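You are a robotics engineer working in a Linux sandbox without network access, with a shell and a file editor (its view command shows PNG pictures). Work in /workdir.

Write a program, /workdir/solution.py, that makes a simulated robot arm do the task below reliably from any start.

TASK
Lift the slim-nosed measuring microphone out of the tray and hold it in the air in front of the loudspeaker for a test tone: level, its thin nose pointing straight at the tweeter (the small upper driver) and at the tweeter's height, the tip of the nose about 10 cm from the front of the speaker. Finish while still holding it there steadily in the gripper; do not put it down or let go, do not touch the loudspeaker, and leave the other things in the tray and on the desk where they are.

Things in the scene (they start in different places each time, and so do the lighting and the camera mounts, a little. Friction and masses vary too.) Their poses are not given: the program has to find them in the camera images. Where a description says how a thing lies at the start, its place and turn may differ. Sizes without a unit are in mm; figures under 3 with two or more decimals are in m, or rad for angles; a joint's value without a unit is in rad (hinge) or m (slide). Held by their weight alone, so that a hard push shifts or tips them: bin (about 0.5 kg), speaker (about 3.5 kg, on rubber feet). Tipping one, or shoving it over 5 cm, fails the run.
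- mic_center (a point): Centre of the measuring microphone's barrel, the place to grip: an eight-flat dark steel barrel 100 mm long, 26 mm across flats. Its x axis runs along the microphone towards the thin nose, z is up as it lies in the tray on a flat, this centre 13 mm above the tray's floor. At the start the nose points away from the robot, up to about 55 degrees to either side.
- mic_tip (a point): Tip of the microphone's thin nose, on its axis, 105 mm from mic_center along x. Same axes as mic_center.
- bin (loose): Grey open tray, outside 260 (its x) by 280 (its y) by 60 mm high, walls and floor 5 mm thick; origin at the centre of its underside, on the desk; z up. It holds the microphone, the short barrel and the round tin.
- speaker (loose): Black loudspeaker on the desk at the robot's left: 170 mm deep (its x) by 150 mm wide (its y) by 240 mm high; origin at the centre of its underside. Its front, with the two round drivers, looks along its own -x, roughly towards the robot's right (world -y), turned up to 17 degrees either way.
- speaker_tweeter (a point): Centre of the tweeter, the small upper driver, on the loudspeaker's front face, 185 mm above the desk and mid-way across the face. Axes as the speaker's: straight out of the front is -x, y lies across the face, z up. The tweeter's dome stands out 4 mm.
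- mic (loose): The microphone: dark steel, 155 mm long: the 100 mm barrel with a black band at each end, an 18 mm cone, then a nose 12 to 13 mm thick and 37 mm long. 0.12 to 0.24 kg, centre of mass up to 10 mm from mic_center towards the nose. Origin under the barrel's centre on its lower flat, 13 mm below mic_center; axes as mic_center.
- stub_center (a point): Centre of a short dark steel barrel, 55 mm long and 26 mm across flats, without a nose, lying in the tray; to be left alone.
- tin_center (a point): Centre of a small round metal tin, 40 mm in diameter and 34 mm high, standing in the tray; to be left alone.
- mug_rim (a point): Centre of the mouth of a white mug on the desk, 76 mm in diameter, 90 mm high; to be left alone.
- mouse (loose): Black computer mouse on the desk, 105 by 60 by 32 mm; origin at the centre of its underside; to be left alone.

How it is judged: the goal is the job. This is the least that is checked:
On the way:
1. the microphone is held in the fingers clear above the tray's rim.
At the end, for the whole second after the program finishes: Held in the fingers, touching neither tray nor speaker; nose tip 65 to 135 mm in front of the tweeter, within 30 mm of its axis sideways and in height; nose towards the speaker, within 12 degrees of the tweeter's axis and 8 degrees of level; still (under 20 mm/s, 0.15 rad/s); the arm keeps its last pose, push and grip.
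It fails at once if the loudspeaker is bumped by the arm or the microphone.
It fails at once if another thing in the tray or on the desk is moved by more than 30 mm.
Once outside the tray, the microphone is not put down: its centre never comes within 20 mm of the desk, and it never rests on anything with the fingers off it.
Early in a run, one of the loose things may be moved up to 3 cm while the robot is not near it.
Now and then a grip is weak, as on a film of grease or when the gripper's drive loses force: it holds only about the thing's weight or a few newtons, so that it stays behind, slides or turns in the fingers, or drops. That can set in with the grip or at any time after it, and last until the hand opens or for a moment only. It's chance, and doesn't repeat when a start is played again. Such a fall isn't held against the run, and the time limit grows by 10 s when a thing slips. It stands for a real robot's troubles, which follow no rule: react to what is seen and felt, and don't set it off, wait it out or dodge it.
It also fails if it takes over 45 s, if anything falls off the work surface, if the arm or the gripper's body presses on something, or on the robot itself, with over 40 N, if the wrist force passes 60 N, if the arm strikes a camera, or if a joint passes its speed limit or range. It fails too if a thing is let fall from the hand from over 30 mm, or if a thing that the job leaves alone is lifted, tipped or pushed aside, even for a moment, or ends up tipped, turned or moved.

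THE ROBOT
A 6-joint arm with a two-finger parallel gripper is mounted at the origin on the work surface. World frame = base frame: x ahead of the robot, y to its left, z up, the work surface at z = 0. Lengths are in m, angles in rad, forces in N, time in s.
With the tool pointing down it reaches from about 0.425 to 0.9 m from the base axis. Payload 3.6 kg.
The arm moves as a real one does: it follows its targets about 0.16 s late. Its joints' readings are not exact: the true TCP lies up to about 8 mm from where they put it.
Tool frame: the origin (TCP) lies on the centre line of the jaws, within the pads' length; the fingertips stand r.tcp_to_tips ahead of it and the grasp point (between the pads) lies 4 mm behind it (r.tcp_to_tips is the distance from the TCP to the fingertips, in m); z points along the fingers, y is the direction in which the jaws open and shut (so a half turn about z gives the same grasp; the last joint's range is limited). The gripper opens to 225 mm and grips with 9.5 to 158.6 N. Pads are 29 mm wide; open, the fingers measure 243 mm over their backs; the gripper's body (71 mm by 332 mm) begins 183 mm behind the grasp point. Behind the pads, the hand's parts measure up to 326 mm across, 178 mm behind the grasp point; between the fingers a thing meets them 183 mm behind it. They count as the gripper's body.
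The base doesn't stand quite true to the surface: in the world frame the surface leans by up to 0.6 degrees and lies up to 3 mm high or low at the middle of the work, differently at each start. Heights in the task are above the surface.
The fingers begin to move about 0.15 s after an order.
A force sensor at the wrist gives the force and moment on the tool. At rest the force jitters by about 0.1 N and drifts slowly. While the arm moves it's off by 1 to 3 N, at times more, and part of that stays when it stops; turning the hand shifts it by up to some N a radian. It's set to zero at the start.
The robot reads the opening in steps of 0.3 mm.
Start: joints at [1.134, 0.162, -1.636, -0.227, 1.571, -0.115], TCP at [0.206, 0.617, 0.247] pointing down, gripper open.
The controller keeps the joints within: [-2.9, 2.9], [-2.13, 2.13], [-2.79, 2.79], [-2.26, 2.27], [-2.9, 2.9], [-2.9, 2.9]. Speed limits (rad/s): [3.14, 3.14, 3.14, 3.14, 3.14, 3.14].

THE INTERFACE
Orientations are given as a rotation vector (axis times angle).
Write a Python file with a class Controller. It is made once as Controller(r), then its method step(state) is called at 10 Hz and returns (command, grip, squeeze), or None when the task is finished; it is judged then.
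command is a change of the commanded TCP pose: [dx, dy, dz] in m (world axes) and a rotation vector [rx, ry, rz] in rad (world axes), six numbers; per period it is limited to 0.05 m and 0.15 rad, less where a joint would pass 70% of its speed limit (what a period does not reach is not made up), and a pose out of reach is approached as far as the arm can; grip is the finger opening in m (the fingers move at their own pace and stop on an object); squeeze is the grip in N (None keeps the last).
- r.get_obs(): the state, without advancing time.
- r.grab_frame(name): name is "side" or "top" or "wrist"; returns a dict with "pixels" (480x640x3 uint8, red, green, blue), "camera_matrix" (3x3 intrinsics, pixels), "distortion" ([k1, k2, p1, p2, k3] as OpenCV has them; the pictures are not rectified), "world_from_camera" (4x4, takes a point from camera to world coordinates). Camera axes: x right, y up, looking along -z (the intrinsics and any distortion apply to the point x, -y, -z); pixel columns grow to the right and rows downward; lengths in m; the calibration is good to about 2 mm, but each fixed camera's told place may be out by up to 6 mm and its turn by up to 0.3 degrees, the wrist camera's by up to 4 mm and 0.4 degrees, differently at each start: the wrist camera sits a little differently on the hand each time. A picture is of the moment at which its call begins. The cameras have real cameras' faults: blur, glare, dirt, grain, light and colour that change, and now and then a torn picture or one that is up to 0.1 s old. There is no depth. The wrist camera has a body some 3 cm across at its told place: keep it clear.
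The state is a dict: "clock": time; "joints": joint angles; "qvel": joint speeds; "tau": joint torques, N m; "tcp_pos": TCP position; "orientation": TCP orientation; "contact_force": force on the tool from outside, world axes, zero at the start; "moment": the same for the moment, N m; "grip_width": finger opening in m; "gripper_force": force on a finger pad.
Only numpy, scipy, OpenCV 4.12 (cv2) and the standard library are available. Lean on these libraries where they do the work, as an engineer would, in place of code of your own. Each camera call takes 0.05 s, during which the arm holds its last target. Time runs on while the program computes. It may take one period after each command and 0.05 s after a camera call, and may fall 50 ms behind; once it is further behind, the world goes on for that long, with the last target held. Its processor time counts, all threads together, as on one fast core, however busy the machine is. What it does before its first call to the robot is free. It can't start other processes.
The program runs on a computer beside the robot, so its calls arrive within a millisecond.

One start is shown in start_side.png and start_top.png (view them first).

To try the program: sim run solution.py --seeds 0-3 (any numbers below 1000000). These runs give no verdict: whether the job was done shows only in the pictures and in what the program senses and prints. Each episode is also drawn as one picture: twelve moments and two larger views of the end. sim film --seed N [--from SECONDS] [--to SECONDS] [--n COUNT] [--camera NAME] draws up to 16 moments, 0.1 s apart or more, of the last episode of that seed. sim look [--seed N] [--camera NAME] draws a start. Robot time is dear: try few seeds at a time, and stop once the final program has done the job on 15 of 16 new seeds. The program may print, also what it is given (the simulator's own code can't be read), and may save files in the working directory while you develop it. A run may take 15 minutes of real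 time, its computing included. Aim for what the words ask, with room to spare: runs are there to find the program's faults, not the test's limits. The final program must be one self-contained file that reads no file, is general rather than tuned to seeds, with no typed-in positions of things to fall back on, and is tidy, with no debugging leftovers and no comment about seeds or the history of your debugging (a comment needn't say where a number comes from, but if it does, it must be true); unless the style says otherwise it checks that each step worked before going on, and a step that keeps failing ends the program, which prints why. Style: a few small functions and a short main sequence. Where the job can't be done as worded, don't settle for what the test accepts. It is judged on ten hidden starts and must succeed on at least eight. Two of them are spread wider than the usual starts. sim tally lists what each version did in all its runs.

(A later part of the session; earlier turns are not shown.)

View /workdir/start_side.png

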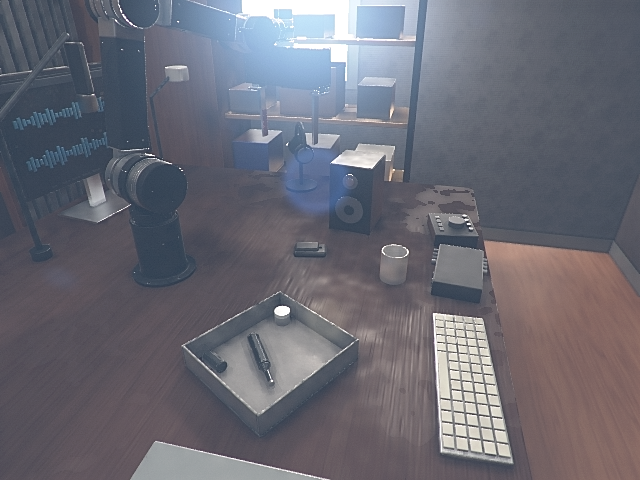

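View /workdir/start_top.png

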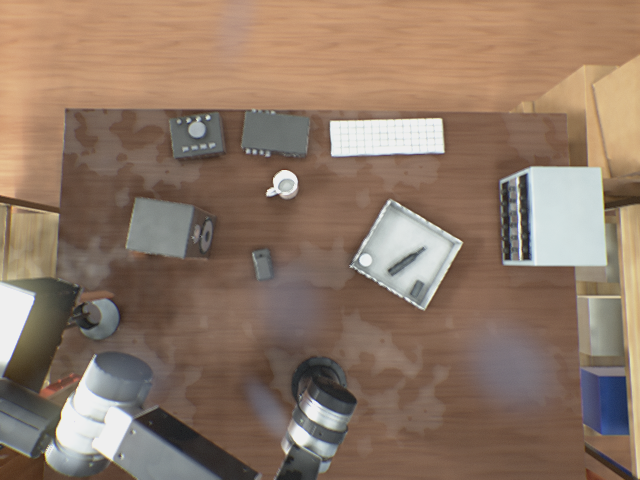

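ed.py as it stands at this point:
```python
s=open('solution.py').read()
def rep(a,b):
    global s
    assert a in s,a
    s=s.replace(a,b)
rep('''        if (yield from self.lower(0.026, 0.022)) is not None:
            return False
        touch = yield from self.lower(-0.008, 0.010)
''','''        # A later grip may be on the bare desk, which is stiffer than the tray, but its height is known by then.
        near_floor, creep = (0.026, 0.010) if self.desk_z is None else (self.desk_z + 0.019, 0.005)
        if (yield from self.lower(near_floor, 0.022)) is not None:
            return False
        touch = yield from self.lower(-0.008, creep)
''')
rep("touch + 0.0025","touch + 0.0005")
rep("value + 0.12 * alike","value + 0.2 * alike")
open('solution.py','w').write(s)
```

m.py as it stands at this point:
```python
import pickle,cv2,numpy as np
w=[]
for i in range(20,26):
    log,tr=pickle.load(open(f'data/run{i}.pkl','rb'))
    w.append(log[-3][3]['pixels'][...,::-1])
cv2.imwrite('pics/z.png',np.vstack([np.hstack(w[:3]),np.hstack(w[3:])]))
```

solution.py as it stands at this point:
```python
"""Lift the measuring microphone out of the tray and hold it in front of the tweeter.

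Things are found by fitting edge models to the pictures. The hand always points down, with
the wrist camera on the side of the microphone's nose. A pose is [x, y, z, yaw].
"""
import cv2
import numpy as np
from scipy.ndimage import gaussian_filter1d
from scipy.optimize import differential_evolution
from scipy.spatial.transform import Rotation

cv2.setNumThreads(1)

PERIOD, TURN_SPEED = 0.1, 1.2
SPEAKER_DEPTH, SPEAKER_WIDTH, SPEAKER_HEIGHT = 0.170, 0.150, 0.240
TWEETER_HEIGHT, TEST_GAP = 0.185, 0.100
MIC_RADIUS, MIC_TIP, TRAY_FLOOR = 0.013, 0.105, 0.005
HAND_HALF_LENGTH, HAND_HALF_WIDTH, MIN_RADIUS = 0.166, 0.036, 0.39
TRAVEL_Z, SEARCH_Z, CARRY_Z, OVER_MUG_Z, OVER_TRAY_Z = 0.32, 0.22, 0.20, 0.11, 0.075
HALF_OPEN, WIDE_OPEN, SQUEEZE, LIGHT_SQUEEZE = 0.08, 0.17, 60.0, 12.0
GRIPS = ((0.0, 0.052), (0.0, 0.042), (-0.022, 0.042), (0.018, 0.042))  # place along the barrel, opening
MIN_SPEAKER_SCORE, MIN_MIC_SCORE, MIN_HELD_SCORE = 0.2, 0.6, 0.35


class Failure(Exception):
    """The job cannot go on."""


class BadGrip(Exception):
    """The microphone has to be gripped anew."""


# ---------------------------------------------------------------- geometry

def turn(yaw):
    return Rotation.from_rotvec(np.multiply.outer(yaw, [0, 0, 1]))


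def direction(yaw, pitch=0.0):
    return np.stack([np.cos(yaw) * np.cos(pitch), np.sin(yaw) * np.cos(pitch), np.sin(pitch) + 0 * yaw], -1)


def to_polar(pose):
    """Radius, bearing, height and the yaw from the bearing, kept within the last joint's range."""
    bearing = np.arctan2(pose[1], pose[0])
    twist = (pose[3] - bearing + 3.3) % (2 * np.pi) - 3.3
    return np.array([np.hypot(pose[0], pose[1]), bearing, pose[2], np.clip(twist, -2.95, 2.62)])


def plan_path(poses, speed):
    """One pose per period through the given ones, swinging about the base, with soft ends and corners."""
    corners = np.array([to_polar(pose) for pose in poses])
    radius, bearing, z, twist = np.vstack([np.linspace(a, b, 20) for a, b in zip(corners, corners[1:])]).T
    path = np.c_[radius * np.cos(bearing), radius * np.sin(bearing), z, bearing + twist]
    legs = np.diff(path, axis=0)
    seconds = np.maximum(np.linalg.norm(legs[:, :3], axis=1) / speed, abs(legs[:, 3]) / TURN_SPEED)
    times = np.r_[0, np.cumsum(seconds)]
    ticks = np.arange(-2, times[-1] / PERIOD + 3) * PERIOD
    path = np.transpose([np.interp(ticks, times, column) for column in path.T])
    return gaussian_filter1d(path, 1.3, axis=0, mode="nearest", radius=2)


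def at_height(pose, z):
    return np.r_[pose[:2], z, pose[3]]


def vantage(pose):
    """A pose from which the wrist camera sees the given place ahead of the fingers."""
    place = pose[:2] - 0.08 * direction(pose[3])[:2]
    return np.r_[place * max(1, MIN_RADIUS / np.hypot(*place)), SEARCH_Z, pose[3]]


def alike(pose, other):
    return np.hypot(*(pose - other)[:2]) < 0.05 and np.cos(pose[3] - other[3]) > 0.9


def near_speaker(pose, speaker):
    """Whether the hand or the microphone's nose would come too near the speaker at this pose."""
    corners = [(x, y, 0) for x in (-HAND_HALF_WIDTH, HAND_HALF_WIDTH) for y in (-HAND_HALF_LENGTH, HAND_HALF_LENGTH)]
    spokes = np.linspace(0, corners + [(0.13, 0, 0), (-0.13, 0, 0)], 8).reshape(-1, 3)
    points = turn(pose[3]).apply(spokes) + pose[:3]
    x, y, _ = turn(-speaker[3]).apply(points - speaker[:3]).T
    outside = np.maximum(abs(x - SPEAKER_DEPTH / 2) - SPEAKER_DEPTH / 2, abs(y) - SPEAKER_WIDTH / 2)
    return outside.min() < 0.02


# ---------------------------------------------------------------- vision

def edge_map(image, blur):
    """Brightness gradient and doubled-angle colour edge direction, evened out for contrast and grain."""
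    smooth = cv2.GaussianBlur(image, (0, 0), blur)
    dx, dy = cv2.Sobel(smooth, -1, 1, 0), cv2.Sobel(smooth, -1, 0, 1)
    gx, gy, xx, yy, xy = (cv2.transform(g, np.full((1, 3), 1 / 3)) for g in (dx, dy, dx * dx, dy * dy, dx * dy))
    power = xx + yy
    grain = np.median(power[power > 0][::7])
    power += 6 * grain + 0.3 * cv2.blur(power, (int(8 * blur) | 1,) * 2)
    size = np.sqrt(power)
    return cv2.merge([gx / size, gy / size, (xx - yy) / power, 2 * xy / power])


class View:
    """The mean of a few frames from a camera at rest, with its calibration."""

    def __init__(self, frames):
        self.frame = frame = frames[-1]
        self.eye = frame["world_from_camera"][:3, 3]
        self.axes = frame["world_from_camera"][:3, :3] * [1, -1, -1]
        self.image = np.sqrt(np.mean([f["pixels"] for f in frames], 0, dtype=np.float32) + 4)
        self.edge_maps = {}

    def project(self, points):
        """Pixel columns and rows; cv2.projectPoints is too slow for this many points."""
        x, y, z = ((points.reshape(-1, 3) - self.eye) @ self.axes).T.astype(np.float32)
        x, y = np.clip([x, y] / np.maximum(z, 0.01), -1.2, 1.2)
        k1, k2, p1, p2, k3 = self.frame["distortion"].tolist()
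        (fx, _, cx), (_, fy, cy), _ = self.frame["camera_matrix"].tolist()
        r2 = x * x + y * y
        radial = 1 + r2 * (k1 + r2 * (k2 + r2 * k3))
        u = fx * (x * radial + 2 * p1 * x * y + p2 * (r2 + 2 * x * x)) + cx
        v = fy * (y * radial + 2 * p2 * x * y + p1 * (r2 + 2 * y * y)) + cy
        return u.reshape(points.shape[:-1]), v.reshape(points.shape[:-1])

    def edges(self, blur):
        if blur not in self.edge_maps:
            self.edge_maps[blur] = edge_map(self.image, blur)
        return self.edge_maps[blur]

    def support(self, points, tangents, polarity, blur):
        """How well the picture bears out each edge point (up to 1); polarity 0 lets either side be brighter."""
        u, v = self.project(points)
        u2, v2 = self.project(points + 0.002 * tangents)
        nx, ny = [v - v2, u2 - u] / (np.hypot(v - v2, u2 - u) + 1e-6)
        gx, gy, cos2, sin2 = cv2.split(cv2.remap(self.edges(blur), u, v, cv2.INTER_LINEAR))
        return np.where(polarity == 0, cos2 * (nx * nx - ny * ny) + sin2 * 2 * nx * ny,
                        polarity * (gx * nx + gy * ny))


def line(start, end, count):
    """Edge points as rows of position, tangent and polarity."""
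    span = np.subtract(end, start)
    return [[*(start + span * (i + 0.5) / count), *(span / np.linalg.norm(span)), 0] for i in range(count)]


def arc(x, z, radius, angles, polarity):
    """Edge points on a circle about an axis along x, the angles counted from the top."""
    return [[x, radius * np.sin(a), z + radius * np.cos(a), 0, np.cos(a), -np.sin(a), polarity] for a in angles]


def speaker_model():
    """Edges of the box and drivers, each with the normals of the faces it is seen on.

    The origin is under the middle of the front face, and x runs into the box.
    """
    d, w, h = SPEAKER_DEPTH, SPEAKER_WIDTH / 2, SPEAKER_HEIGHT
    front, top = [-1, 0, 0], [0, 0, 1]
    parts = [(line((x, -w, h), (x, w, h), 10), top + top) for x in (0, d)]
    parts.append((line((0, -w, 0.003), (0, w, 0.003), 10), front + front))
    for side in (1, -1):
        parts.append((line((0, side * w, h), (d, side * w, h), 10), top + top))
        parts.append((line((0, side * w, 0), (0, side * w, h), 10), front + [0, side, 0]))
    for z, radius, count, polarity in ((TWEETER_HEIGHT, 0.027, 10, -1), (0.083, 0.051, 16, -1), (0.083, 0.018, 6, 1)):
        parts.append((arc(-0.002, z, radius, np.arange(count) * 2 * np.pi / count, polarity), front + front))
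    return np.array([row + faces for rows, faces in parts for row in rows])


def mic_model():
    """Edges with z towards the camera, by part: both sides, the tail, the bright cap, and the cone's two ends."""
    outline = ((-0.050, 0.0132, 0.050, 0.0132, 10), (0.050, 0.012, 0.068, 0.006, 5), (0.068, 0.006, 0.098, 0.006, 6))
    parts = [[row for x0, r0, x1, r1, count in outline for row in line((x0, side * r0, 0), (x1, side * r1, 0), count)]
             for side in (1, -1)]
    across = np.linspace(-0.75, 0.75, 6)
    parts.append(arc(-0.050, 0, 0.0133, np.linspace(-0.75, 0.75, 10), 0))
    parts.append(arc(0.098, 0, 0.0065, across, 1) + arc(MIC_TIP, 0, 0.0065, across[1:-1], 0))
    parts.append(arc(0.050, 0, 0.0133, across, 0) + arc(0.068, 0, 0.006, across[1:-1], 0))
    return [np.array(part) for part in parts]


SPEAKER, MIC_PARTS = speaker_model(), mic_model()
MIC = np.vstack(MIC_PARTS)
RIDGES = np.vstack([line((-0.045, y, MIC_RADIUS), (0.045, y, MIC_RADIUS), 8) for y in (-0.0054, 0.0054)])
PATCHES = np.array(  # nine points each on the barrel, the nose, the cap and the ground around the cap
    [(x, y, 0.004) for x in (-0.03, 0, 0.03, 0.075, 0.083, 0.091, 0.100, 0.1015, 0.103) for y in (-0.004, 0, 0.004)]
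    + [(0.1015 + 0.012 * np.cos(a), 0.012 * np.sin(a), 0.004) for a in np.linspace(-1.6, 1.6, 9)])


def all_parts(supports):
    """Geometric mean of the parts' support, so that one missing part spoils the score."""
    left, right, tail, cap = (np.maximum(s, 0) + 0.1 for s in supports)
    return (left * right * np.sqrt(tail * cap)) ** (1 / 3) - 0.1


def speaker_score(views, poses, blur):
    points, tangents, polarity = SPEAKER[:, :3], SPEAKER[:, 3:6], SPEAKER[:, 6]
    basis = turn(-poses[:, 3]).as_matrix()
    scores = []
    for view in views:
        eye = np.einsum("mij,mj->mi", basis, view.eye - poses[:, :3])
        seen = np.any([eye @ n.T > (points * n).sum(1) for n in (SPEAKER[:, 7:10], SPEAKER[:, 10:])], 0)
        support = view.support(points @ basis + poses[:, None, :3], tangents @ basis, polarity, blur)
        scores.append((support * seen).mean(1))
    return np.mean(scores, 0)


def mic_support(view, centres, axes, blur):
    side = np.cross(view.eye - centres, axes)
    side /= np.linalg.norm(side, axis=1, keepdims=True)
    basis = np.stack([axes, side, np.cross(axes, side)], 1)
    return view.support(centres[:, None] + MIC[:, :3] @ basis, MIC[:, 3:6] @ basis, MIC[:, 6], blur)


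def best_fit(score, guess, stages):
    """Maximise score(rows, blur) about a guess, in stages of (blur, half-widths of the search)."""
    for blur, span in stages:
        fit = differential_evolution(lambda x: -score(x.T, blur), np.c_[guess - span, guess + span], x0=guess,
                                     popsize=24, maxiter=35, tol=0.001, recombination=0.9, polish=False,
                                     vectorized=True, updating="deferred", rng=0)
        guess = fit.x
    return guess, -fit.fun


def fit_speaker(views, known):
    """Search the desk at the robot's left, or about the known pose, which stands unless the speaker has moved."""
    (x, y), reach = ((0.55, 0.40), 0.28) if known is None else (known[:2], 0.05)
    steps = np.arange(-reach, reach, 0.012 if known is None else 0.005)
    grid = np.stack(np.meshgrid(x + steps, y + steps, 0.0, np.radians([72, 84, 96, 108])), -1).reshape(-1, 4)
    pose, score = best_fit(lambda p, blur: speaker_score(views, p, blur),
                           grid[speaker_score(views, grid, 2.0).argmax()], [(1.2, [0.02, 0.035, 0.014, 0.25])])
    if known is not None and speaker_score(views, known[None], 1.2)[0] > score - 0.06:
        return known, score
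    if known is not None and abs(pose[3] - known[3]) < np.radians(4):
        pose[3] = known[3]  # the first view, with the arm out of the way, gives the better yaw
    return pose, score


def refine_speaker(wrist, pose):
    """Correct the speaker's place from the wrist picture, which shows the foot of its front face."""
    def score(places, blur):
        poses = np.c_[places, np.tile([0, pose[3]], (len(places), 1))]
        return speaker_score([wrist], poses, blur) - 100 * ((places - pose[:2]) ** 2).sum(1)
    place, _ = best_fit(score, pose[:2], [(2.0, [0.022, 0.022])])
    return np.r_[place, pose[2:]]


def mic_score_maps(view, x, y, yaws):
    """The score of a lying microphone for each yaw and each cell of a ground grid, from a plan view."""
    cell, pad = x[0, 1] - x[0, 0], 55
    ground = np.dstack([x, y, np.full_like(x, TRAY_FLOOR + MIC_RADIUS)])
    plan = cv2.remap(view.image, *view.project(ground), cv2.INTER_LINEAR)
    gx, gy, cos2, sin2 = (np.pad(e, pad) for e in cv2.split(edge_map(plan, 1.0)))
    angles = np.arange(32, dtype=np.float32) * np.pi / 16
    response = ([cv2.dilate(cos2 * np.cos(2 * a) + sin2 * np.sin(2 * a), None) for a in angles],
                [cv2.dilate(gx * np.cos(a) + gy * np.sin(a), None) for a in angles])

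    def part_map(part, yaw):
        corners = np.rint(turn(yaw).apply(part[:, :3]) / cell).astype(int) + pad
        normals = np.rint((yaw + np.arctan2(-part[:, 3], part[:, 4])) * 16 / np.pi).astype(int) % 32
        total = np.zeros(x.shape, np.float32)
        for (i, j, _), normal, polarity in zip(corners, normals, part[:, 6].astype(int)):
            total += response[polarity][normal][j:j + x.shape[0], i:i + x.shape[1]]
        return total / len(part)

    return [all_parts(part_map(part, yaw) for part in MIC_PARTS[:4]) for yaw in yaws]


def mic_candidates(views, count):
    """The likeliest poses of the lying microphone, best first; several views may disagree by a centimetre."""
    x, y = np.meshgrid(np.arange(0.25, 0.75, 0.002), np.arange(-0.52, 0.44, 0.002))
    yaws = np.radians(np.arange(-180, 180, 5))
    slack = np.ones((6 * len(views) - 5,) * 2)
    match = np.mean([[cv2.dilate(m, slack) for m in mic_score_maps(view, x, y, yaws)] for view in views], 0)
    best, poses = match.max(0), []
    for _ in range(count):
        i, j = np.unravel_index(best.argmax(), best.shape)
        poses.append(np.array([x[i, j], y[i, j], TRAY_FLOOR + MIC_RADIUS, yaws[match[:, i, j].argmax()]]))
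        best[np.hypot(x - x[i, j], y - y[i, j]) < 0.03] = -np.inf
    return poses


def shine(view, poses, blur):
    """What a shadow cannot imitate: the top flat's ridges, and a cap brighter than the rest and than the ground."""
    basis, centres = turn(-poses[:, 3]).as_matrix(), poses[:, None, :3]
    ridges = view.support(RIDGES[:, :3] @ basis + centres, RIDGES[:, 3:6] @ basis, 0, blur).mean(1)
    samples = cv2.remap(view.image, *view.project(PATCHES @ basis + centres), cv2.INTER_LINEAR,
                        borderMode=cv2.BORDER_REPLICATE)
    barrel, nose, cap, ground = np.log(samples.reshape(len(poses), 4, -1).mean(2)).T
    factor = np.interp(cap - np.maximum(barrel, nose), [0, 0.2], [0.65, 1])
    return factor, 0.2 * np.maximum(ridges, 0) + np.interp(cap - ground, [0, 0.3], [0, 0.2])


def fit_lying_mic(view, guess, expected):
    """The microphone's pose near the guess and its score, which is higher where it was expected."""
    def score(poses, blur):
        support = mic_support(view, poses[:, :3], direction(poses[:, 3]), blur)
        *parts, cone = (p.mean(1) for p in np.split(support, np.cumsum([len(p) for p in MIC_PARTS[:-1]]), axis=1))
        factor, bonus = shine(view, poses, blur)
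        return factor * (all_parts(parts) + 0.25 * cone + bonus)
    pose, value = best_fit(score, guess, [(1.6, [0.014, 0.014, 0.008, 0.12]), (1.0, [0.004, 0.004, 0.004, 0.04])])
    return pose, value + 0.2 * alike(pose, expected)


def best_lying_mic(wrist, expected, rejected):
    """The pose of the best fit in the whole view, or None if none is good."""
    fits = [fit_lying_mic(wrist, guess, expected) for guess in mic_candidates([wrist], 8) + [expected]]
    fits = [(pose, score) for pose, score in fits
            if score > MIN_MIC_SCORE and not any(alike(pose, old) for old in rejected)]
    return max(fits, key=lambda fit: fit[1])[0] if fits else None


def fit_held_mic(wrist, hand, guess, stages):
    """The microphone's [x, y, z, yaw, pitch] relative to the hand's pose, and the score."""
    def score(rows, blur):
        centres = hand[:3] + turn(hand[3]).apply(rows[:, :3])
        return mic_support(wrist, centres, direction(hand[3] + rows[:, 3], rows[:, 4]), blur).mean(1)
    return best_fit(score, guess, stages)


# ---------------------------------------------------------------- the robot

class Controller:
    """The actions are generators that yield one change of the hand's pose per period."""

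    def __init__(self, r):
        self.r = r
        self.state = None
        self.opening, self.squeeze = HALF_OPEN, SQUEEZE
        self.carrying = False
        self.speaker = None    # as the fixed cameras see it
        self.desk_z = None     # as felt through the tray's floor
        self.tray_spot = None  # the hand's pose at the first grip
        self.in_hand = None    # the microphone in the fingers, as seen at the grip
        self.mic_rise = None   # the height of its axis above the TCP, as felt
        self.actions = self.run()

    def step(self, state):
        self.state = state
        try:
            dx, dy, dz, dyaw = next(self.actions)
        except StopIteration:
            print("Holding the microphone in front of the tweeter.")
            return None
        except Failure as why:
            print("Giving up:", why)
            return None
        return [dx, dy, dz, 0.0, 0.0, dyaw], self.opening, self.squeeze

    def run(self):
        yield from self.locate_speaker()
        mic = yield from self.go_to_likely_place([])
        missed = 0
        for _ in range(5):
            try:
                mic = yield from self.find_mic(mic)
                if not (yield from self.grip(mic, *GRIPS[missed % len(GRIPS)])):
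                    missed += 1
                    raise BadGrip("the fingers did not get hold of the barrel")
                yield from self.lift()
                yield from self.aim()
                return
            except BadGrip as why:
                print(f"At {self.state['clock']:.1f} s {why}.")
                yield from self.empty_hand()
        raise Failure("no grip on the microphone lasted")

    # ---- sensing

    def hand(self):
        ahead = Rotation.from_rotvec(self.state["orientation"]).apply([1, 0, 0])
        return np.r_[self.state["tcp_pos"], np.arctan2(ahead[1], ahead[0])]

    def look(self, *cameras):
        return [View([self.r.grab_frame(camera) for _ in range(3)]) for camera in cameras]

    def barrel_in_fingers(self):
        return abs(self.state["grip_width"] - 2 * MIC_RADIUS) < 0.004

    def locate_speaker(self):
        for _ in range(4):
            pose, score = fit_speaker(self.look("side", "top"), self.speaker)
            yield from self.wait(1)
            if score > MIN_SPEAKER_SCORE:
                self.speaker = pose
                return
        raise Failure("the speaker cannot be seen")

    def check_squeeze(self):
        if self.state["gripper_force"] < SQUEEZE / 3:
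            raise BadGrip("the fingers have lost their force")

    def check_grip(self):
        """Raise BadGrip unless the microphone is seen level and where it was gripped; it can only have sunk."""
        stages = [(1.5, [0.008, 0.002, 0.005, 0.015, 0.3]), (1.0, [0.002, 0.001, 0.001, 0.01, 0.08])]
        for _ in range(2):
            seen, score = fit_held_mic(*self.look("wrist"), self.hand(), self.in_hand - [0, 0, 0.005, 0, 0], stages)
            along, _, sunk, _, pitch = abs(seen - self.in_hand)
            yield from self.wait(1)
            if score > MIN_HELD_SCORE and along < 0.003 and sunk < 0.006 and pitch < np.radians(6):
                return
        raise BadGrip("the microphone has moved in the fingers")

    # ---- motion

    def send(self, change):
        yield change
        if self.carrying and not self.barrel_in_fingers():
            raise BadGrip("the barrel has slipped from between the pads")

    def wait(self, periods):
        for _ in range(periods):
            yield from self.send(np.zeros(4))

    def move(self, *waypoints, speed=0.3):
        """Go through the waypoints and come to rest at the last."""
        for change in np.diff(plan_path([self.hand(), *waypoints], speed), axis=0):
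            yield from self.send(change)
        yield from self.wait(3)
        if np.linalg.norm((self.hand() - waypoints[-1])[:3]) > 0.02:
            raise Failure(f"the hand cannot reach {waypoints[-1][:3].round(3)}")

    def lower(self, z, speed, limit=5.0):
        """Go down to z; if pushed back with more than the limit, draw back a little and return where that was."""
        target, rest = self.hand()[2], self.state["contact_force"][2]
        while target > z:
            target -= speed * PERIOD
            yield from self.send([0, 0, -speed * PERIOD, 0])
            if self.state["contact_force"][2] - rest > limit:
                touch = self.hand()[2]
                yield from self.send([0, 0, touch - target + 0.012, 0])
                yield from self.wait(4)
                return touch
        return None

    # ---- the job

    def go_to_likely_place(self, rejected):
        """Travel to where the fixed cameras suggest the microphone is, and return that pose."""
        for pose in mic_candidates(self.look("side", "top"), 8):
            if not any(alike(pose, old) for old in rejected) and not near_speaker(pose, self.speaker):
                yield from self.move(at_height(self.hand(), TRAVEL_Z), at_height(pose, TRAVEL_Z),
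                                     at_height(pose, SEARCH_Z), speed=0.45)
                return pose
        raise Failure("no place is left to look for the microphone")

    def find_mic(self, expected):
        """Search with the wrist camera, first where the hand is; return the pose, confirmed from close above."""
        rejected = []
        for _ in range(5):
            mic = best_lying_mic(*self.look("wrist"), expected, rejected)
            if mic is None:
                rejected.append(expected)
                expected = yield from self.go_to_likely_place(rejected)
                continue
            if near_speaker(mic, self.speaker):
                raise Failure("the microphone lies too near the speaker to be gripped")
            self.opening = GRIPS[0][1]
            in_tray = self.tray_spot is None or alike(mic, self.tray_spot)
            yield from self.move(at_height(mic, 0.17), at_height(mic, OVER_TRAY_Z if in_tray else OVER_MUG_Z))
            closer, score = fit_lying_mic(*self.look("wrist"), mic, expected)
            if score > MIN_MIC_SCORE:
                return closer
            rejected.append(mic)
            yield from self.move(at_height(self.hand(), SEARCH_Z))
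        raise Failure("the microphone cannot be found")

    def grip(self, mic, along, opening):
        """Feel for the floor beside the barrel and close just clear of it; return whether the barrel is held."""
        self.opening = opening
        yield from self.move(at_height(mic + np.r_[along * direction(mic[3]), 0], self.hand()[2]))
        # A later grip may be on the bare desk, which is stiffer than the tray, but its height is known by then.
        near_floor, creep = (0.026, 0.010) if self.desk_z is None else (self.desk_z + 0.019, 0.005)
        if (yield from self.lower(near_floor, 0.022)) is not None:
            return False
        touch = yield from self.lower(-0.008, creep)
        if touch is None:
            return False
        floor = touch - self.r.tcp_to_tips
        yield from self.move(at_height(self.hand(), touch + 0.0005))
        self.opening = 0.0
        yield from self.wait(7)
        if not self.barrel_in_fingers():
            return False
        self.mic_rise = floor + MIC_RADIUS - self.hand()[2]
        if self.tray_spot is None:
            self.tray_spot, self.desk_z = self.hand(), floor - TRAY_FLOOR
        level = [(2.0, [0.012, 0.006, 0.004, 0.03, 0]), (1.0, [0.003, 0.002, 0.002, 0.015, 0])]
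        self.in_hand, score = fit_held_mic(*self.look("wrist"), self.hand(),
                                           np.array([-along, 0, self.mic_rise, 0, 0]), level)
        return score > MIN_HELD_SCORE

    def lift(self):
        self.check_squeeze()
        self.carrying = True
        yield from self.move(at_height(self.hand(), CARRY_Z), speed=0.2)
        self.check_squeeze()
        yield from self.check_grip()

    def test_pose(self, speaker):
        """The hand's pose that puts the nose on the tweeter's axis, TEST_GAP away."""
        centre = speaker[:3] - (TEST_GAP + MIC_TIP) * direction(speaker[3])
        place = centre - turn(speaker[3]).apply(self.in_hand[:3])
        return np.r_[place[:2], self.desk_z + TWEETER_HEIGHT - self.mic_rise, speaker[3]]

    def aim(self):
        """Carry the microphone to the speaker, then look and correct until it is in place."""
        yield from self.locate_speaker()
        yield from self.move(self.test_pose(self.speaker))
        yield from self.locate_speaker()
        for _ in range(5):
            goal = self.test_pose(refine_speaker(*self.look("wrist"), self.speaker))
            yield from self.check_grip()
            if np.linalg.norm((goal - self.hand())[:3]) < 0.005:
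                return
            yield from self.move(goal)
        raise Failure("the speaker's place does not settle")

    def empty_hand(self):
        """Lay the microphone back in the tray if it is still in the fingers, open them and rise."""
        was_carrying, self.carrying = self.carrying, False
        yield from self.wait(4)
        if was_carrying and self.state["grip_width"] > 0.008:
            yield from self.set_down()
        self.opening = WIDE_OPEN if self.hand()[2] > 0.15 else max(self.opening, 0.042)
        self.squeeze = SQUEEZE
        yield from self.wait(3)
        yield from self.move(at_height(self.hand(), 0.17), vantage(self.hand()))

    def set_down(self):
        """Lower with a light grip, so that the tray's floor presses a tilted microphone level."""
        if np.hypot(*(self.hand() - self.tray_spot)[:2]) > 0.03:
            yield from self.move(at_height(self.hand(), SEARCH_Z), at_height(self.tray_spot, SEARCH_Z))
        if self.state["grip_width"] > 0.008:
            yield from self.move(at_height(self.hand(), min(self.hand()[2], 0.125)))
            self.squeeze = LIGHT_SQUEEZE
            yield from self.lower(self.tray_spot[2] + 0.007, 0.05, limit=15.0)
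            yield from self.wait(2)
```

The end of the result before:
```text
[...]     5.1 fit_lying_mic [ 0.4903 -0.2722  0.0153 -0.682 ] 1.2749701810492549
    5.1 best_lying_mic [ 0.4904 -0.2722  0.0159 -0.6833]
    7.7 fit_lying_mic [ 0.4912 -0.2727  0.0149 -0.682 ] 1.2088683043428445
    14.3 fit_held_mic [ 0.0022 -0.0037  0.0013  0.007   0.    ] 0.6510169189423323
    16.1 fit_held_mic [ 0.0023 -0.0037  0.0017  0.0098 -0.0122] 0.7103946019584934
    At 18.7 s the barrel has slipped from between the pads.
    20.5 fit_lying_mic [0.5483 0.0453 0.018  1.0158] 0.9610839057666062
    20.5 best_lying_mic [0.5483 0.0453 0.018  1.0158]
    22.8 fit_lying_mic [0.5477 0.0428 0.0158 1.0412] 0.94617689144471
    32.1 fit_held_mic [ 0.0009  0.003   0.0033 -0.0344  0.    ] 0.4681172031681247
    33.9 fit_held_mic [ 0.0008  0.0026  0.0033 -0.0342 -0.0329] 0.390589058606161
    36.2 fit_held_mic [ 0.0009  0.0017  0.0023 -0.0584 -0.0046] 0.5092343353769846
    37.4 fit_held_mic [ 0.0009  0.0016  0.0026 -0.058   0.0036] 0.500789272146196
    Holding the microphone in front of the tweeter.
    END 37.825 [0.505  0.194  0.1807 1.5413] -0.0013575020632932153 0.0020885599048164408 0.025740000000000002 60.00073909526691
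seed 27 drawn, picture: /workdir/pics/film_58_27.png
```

```bash
cd /workdir; cat > ed.py <<'E'
s=open('solution.py').read()
def rep(a,b):
    global s
    assert a in s,a
    s=s.replace(a,b)
rep("stages = [(1.5, [0.008, 0.002, 0.005, 0.015, 0.3]), (1.0, [0.002, 0.001, 0.001, 0.01, 0.08])]","stages = [(1.5, [0.008, 0.007, 0.005, 0.045, 0.3]), (1.0, [0.002, 0.001, 0.001, 0.01, 0.08])]")
rep('''pitch < np.radians(6):
                return
''','''pitch < np.radians(6):
                self.in_hand[[1, 3]] = seen[[1, 3]]  # sideways place and yaw show better away from its shadow
                return
''')
rep('''            if not any(alike(pose, old) for old in rejected) and not near_speaker(pose, self.speaker):
''','''            backwards = self.tray_spot is None and np.cos(pose[3]) < -0.3  # at first the nose points away
            if not (backwards or near_speaker(pose, self.speaker) or any(alike(pose, old) for old in rejected)):
''')
open('solution.py','w').write(s)
E
python3 ed.py; cat > t16.py <<'E'
from solution import *
import pickle
from multiprocessing import Pool
np.set_printoptions(precision=1,suppress=True,linewidth=200)
def job(i):
    log,tr=pickle.load(open(f'data/run{i}.pkl','rb'));ref=None;out=[]
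    for t,c,s,f in log:
        if c!='wrist' or abs(s['grip_width']-.026)>.002: continue
        R=Rotation.from_rotvec(s['orientation']).apply([1,0,0]);h=np.r_[s['tcp_pos'],np.arctan2(R[1],R[0])]
        if h[2]<.03:
            ref,sc=fit_held_mic(View([f]),h,np.array([0,0,.005 if i<18 or i==19 else .002,0,0]),[(2.0, [0.012, 0.006, 0.004, 0.03, 0]), (1.0, [0.003, 0.002, 0.002, 0.015, 0])]);continue
        a,sc=fit_held_mic(View([f]),h,ref-[0,0,.005,0,0],[(1.5, [0.008, 0.007, 0.005, 0.045, 0.3]), (1.0, [0.002, 0.001, 0.001, 0.01, 0.08])])
        out.append([(a[0]-ref[0])*1e3,(a[2]-ref[2])*1e3,a[4]*57,sc*10]);ref[[1,3]]=a[[1,3]]
    return i,np.array(out).T
with Pool(4) as P:
    for i,o in P.map(job,[6,7,8,9,10,11,12,13,14,15,16,17,20,21,24,26,27]): print(i,*o)
E
python3 t16.py
(cat solution.py; cat <<'E'
_C=Controller
class Controller(_C):
    def run(s):
        yield from s.move(at_height(s.hand(),.32),np.array([.42,.09,.32,1.27]),np.array([.40,.09,.18,1.27]),speed=.45)
        for x in (.33,.30):
            yield from s.move(np.array([x,.075,.18,1.27]),speed=.08); print(s.hand(),s.state['joints'],s.state['contact_force'])
E
) > dev_reach.py; sim run dev_reach.py --seeds 0
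```

```text
6 [0.3 0.7 0.2 0.1 0.1 0.1] [-0.3 -1.2 -1.2  0.   0.  -0. ] [-0.2 -4.1 -1.  -1.4 -1.2 -1.5] [6.5 6.4 6.4 6.5 6.5 6.5]
7 [-0.  -0.2 -0.5 -0.3 -0.3 -0.3] [ 0.7 -1.8 -1.1 -1.9 -1.9 -1.9] [-1.5 -1.2  1.4 -1.4 -1.3 -1.4] [6.9 6.1 6.  6.  6.  5.9]
8 [ 0.1 -0.1 -0.1 -0.2 -0.2 -0.2] [ 0.6 -1.  -1.1 -1.  -1.  -1. ] [-1.9 -2.5 -2.5 -2.3 -2.2 -2.3] [6.7 6.4 6.4 6.4 6.4 6.4]
9 [-0.1 -0.1 -0.  -0.1 -0.1 -0.1] [-0.3 -0.7 -0.7 -0.7 -0.7 -0.8] [-2.4 -1.5 -1.3 -1.3 -1.4 -1.2] [7.5 7.1 7.2 7.2 7.2 7.3]
10 [ 0.4 -0.1 -0.  -0.  -0.1  0.2] [ 0.7 -0.1  0.2  0.6  0.1  0.4] [0.1 1.1 1.2 1.2 1.1 1.3] [6.7 6.4 6.4 6.3 6.3 6.3]
11 [0.4 0.1 0.1 0.1] [0.7 1.  1.  1. ] [0.5 1.6 1.7 1.9] [6.9 6.2 6.2 6.2]
12 [0.3 0.5 0.5 0.5 0.5 0.5] [-0.2 -0.1 -0.2 -0.  -0.  -0.1] [-0.1 -3.4 -3.4 -3.3 -3.3 -3.3] [6.6 6.9 6.8 6.9 6.9 6.8]
13 [ 0.4 -0.1 -0.1 -0.2] [-0.9 -4.5 -4.5 -4.6] [-2.5 -0.6 -0.4 -0.7] [6.3 7.1 7.1 7.1]
14 [ 0.2 -0.5 -0.5 -0.7 -0.6 -0.5] [ 0.9 -0.7 -0.5 -0.4 -0.4 -0.4] [-2.4 -0.1  0.1 -0.1  0.2  0.1] [7.2 7.2 7.1 7.2 7.2 7.2]
15 [ 0.2  0.3  0.3  0.3 -0.2  0.2] [ 1.  -0.1 -0.1 -0.2 -0.1  0. ] [-2.5 -3.2 -3.1 -3.1 -3.2 -3.1] [7.1 7.  7.  6.9 6.9 6.9]
16 [-0.4 -0.4 -0.   0.  -0.  -0.1 -0.  -0. ] [-5.7 -6.  -0.   0.1 -0.  -0.   0.1  0. ] [-5.3 -5.4 -0.6  0.1 -0.  -0.1  0.2  0. ] [6.8 6.8 6.7 7.3 7.3 7.3 7.4 7.3]
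17 [-5.4 -5.5  0.3  0.2  0.3  0.2] [-5.2 -5.6  0.8 -0.3 -0.3 -0.4] [-15.2 -15.2  -1.8   0.1   0.    0. ] [6.5 6.5 6.8 7.1 7.2 7.1]
20 [0.1] [0.9] [-0.5] [7.2]
21 [ 0.4  0.   0.1  0.1 -0.   0.1  0.3] [ 0.9 -1.  -1.  -1.   0.   0.4  0.2] [ 0.9 -1.6  2.4  2.4  3.7  3.9  3.8] [6.5 6.3 5.5 5.5 5.3 5.3 5.3]
24 [-0.3  0.1  0.1 -0.2] [-0.6  0.8  0.7 -0.6] [-0.3  1.   1.  -0.8] [6.8 5.7 5.7 5.5]
26 [ 0.7  0.5  0.1  0.1 -0.1 -0.4  0.1] [ 0.6 -1.1  0.8  1.   1.   0.8  0.9] [-2.1 -2.1  2.2  2.3  2.6  2.4  2.5] [6.3 7.  7.3 7.3 7.2 7.2 7.2]
27 [ 0.1 -0.  -0.  -0.  -0.1 -0.1 -0. ] [ 0.1 -4.4 -5.4 -5.4 -5.3 -5.3 -4.9] [-0.9  0.9  1.6  1.5  1.5  1.5  1.6] [7.1 7.  6.9 6.9 6.9 6.9 6.9]
seed 0: ran (6.7 s)
  peaks (forces smoothed over 0.04 s; joint_speed as a share of its limit): {'wrist_N': 5.28, 'joint_speed': 0.32}
  printed:
    [0.32941165 0.07463512 0.1781928  1.27029898] [-4.85879318e-04 -6.16856394e-01 -2.39869564e+00 -2.10980525e-01
      1.57080993e+00 -1.27078486e+00] [-0.00101086  0.28347227  0.26625528]
    [0.30009074 0.07464376 0.18000174 1.27030071] [-4.90325624e-04 -7.18379943e-01 -2.41543226e+00 -1.26184761e-01
      1.57079867e+00 -1.27079103e+00] [-0.11748562  0.21799209  0.08041881]
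    Holding the microphone in front of the tweeter.
seed 0 drawn, picture: /workdir/pics/film_59_0.png
1 run
```

```bash
cd /workdir; cat > ed.py <<'E'
s=open('solution.py').read()
def rep(a,b):
    global s
    assert a in s,a
    s=s.replace(a,b)
rep('''            along, _, sunk, _, pitch = abs(seen - self.in_hand)
''','''            along, _, rise, _, pitch = seen - self.in_hand
            shifts = np.abs([along, rise, rise + MIC_TIP * np.sin(pitch)])  # the last is that of the tip
''')
rep("and along < 0.003 and sunk < 0.006 and pitch < np.radians(6):","and np.all(shifts < [0.003, 0.008, 0.012]):")
rep("""where it was gripped; it can only have sunk.\"\"\"""","""where it was gripped.\"\"\"""")
rep('''            seen, score = fit_held_mic(*self.look("wrist"), self.hand(), self.in_hand - [0, 0, 0.005, 0, 0], stages)
''','''            seen, score = fit_held_mic(*self.look("wrist"), self.hand(), sunk, stages)
''')
rep('''        for _ in range(2):
            seen''','''        sunk = self.in_hand - [0, 0, 0.005, 0, 0]  # it can sink in the fingers but not rise
        for _ in range(2):
            seen''')
open('solution.py','w').write(s)
E
python3 ed.py; cat > t17.py <<'E'
from solution import *
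import pickle
ims=[]
for i in (7,8,10,12,14,15,26,27):
    log,tr=pickle.load(open(f'data/run{i}.pkl','rb'));V=[View([log[k][3]]) for k in (-2,-1)];h=tr[-1]['tcp_pos']
    k,_=fit_speaker([View([log[j][3]]) for j in (0,1)],None);k,_=fit_speaker(V,k)
    tw=k[:3]+[0,0,.185];d=direction(k[3]);P=np.array([tw-.1*d,tw-.255*d,tw-.1*d+[0,0,.03],tw-.1*d-[0,0,.03]])
    u,w=V[0].project(P);c=(float(u[0]),float(w[0]+5))
    im=cv2.resize(cv2.getRectSubPix((V[0].image*16)[...,::-1].clip(0,255).astype(np.uint8),(61,61),c),None,fx=7,fy=7,interpolation=cv2.INTER_CUBIC)
    for a,b,col in zip(u,w,[(0,255,0)]*2+[(0,255,255)]*2): cv2.drawMarker(im,(int((a-c[0]+30.5)*7),int((b-c[1]+30.5)*7)),col,cv2.MARKER_CROSS,12,1)
    ims.append(im)
cv2.imwrite('pics/z.png',np.vstack([np.hstack(ims[:4]),np.hstack(ims[4:])]))
E
python3 t17.py; sim run solution.py --seeds 100-107
```

View /workdir/pics/z.png

```text
seed 100: ran (22.79 s, 2.39 s of it while the program computed)
  peaks (forces smoothed over 0.04 s; joint_speed as a share of its limit): {'wrist_N': 10.17, 'joint_speed': 0.31}
  printed:
    Holding the microphone in front of the tweeter.
seed 101: ran (22.2 s, 1.7 s of it while the program computed)
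  peaks (forces smoothed over 0.04 s; joint_speed as a share of its limit): {'wrist_N': 22.49, 'joint_speed': 0.28}
  printed:
    Holding the microphone in front of the tweeter.
seed 102: ran (21.31 s, 2.21 s of it while the program computed)
  peaks (forces smoothed over 0.04 s; joint_speed as a share of its limit): {'wrist_N': 24.57, 'joint_speed': 0.35}
  printed:
    Holding the microphone in front of the tweeter.
seed 103: ran (22.58 s, 2.48 s of it while the program computed)
  peaks (forces smoothed over 0.04 s; joint_speed as a share of its limit): {'wrist_N': 13.44, 'joint_speed': 0.31}
  printed:
    Holding the microphone in front of the tweeter.
seed 104: ran (21.53 s, 2.03 s of it while the program computed)
  peaks (forces smoothed over 0.04 s; joint_speed as a share of its limit): {'wrist_N': 16.26, 'joint_speed': 0.29}
  printed:
    Holding the microphone in front of the tweeter.
seed 105: ran (21.02 s, 2.32 s of it while the program computed)
  peaks (forces smoothed over 0.04 s; joint_speed as a share of its limit): {'wrist_N': 18.25, 'joint_speed': 0.28}
  printed:
    Holding the microphone in front of the tweeter.
seed 106: ran (46.29 s, 2.24 s of it while the program computed)
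  peaks (forces smoothed over 0.04 s; joint_speed as a share of its limit): {'wrist_N': 23.85, 'joint_speed': 0.3}
  printed:
    At 19.9 s the microphone has moved in the fingers.
    Holding the microphone in front of the tweeter.
seed 107: ran (21.89 s, 2.09 s of it while the program computed)
  peaks (forces smoothed over 0.04 s; joint_speed as a share of its limit): {'wrist_N': 17.12, 'joint_speed': 0.32}
  printed:
    Holding the microphone in front of the tweeter.
seed 100 drawn, picture: /workdir/pics/film_67_100.png
seed 101 drawn, picture: /workdir/pics/film_67_101.png
seed 102 drawn, picture: /workdir/pics/film_67_102.png
seed 103 drawn, picture: /workdir/pics/film_67_103.png
seed 104 drawn, picture: /workdir/pics/film_67_104.png
seed 105 drawn, picture: /workdir/pics/film_67_105.png
seed 106 drawn, picture: /workdir/pics/film_67_106.png
seed 107 drawn, picture: /workdir/pics/film_67_107.png
8 run
```

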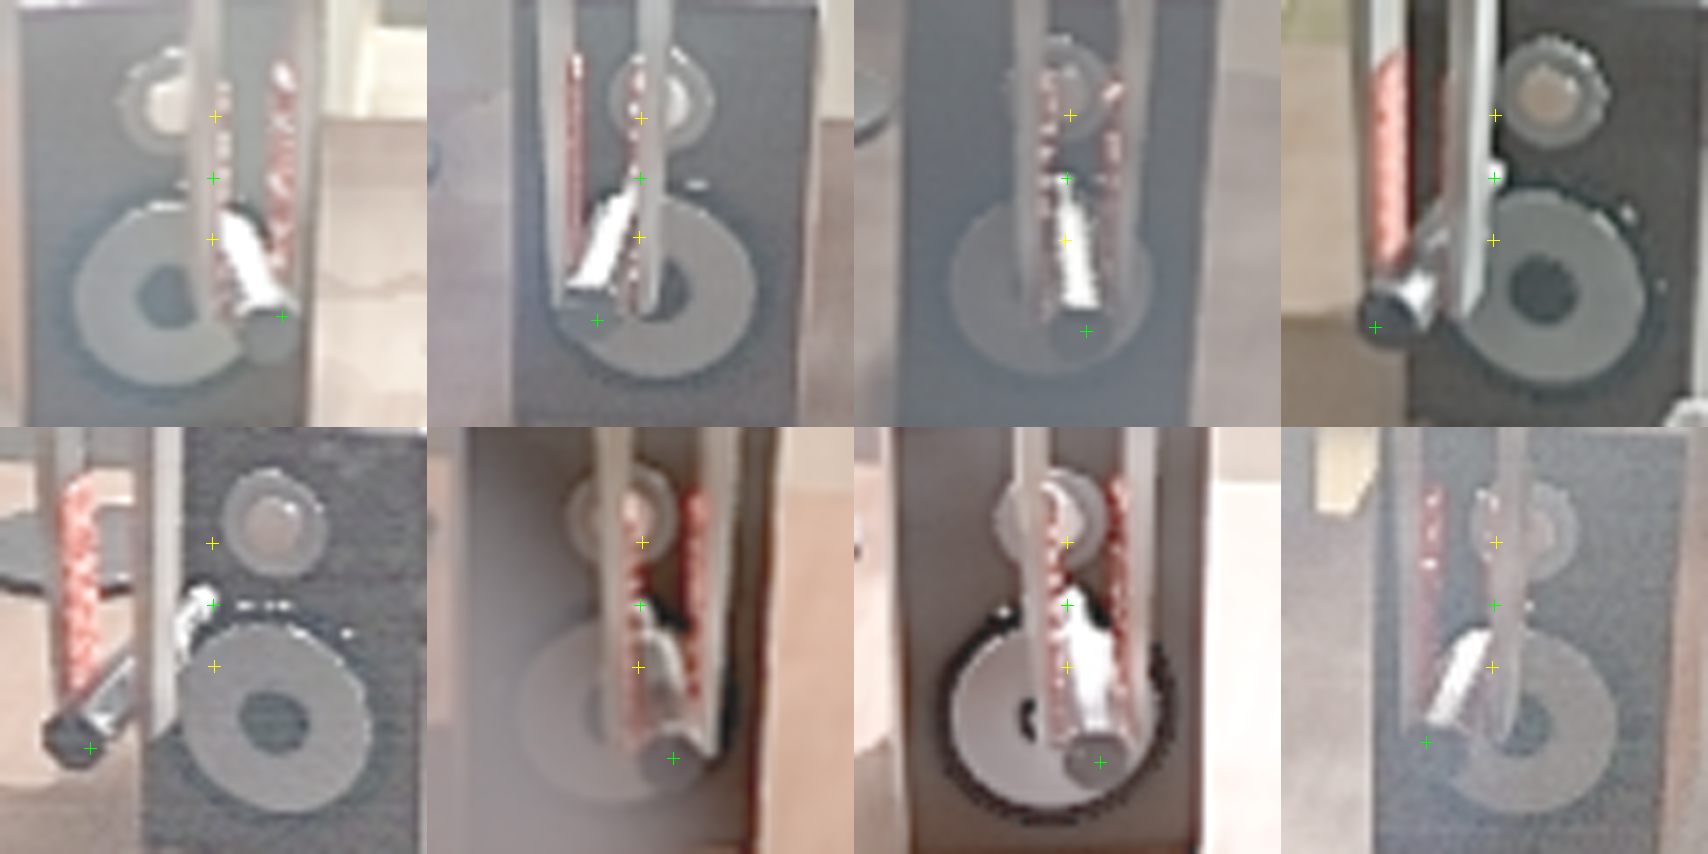

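View /workdir/pics/film_67_106.png

```bash
cd /workdir; sim film --seed 106 --from 16 --to 29 --n 16 --camera wrist; sim run solution.py --seeds 108-115
```

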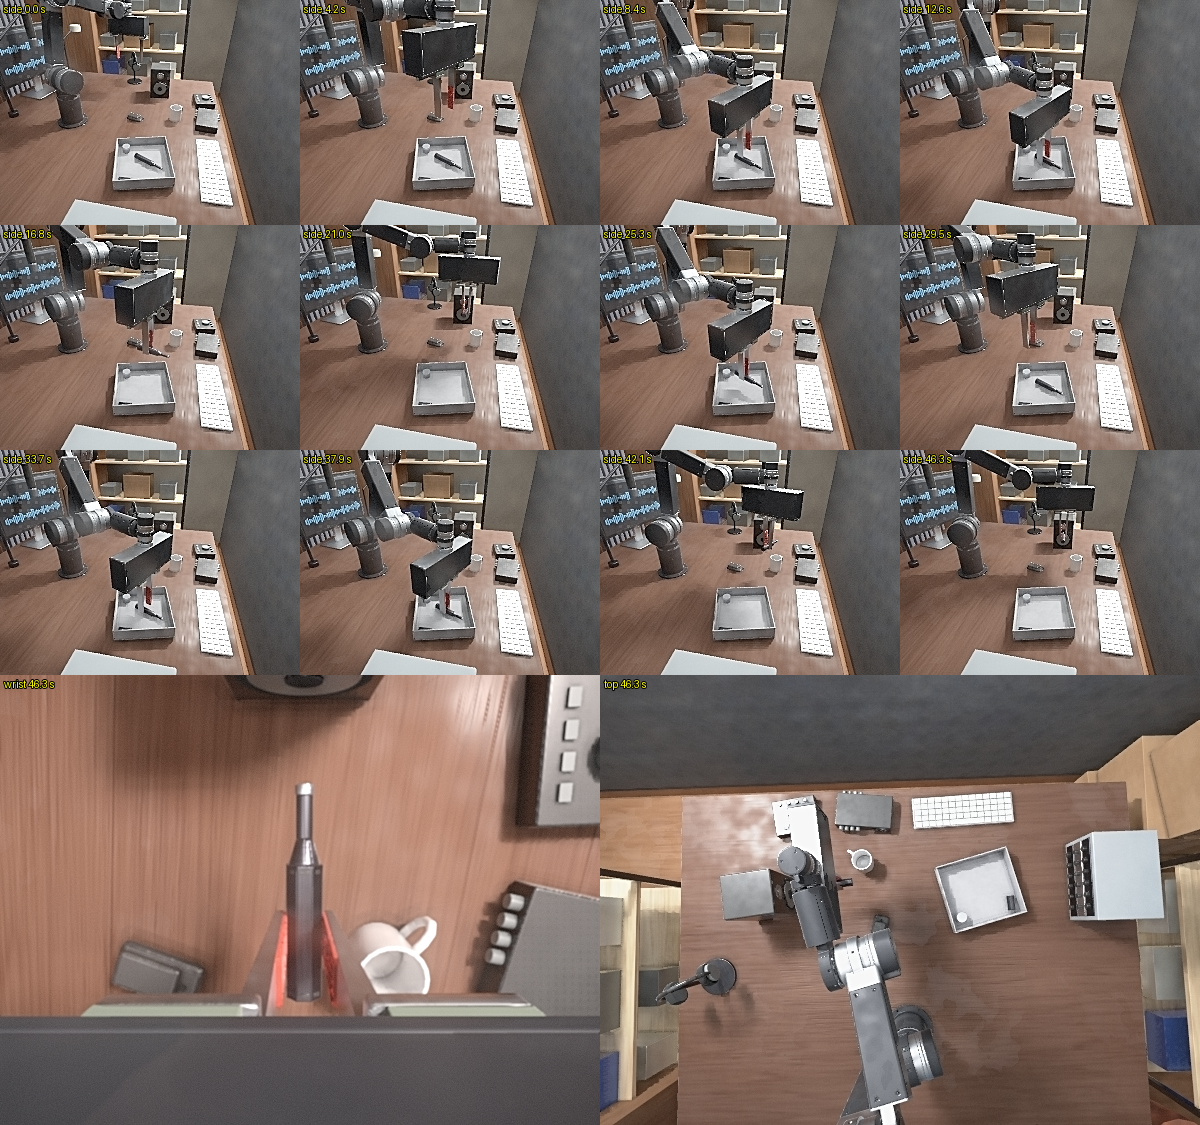

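```text
picture: /workdir/pics/part_3_106.png
seed 108: ran (21.59 s, 1.89 s of it while the program computed)
  peaks (forces smoothed over 0.04 s; joint_speed as a share of its limit): {'wrist_N': 18.12, 'joint_speed': 0.29}
  printed:
    Holding the microphone in front of the tweeter.
seed 109: ran (22.71 s, 1.91 s of it while the program computed)
  peaks (forces smoothed over 0.04 s; joint_speed as a share of its limit): {'wrist_N': 19.23, 'joint_speed': 0.29}
  printed:
    Holding the microphone in front of the tweeter.
seed 110: ran (20.54 s, 1.69 s of it while the program computed)
  peaks (forces smoothed over 0.04 s; joint_speed as a share of its limit): {'wrist_N': 28.35, 'joint_speed': 0.34}
  printed:
    Holding the microphone in front of the tweeter.
seed 111: ran (22.22 s, 1.93 s of it while the program computed)
  peaks (forces smoothed over 0.04 s; joint_speed as a share of its limit): {'wrist_N': 9.92, 'joint_speed': 0.26}
  printed:
    Holding the microphone in front of the tweeter.
seed 112: ran (22.59 s, 1.59 s of it while the program computed)
  peaks (forces smoothed over 0.04 s; joint_speed as a share of its limit): {'wrist_N': 15.23, 'joint_speed': 0.31}
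  printed:
    Holding the microphone in front of the tweeter.
seed 113: ran (21.72 s, 1.72 s of it while the program computed)
  peaks (forces smoothed over 0.04 s; joint_speed as a share of its limit): {'wrist_N': 20.76, 'joint_speed': 0.33}
  printed:
    Holding the microphone in front of the tweeter.
seed 114: ran (22.12 s, 1.92 s of it while the program computed)
  peaks (forces smoothed over 0.04 s; joint_speed as a share of its limit): {'wrist_N': 13.7, 'joint_speed': 0.27}
  printed:
    Holding the microphone in front of the tweeter.
seed 115: ran (21.91 s, 1.71 s of it while the program computed)
  peaks (forces smoothed over 0.04 s; joint_speed as a share of its limit): {'wrist_N': 18.16, 'joint_speed': 0.34}
  printed:
    Holding the microphone in front of the tweeter.
seed 108 drawn, picture: /workdir/pics/film_75_108.png
seed 109 drawn, picture: /workdir/pics/film_75_109.png
seed 110 drawn, picture: /workdir/pics/film_75_110.png
seed 111 drawn, picture: /workdir/pics/film_75_111.png
seed 112 drawn, picture: /workdir/pics/film_75_112.png
seed 113 drawn, picture: /workdir/pics/film_75_113.png
seed 114 drawn, picture: /workdir/pics/film_75_114.png
seed 115 drawn, picture: /workdir/pics/film_75_115.png
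8 run
```

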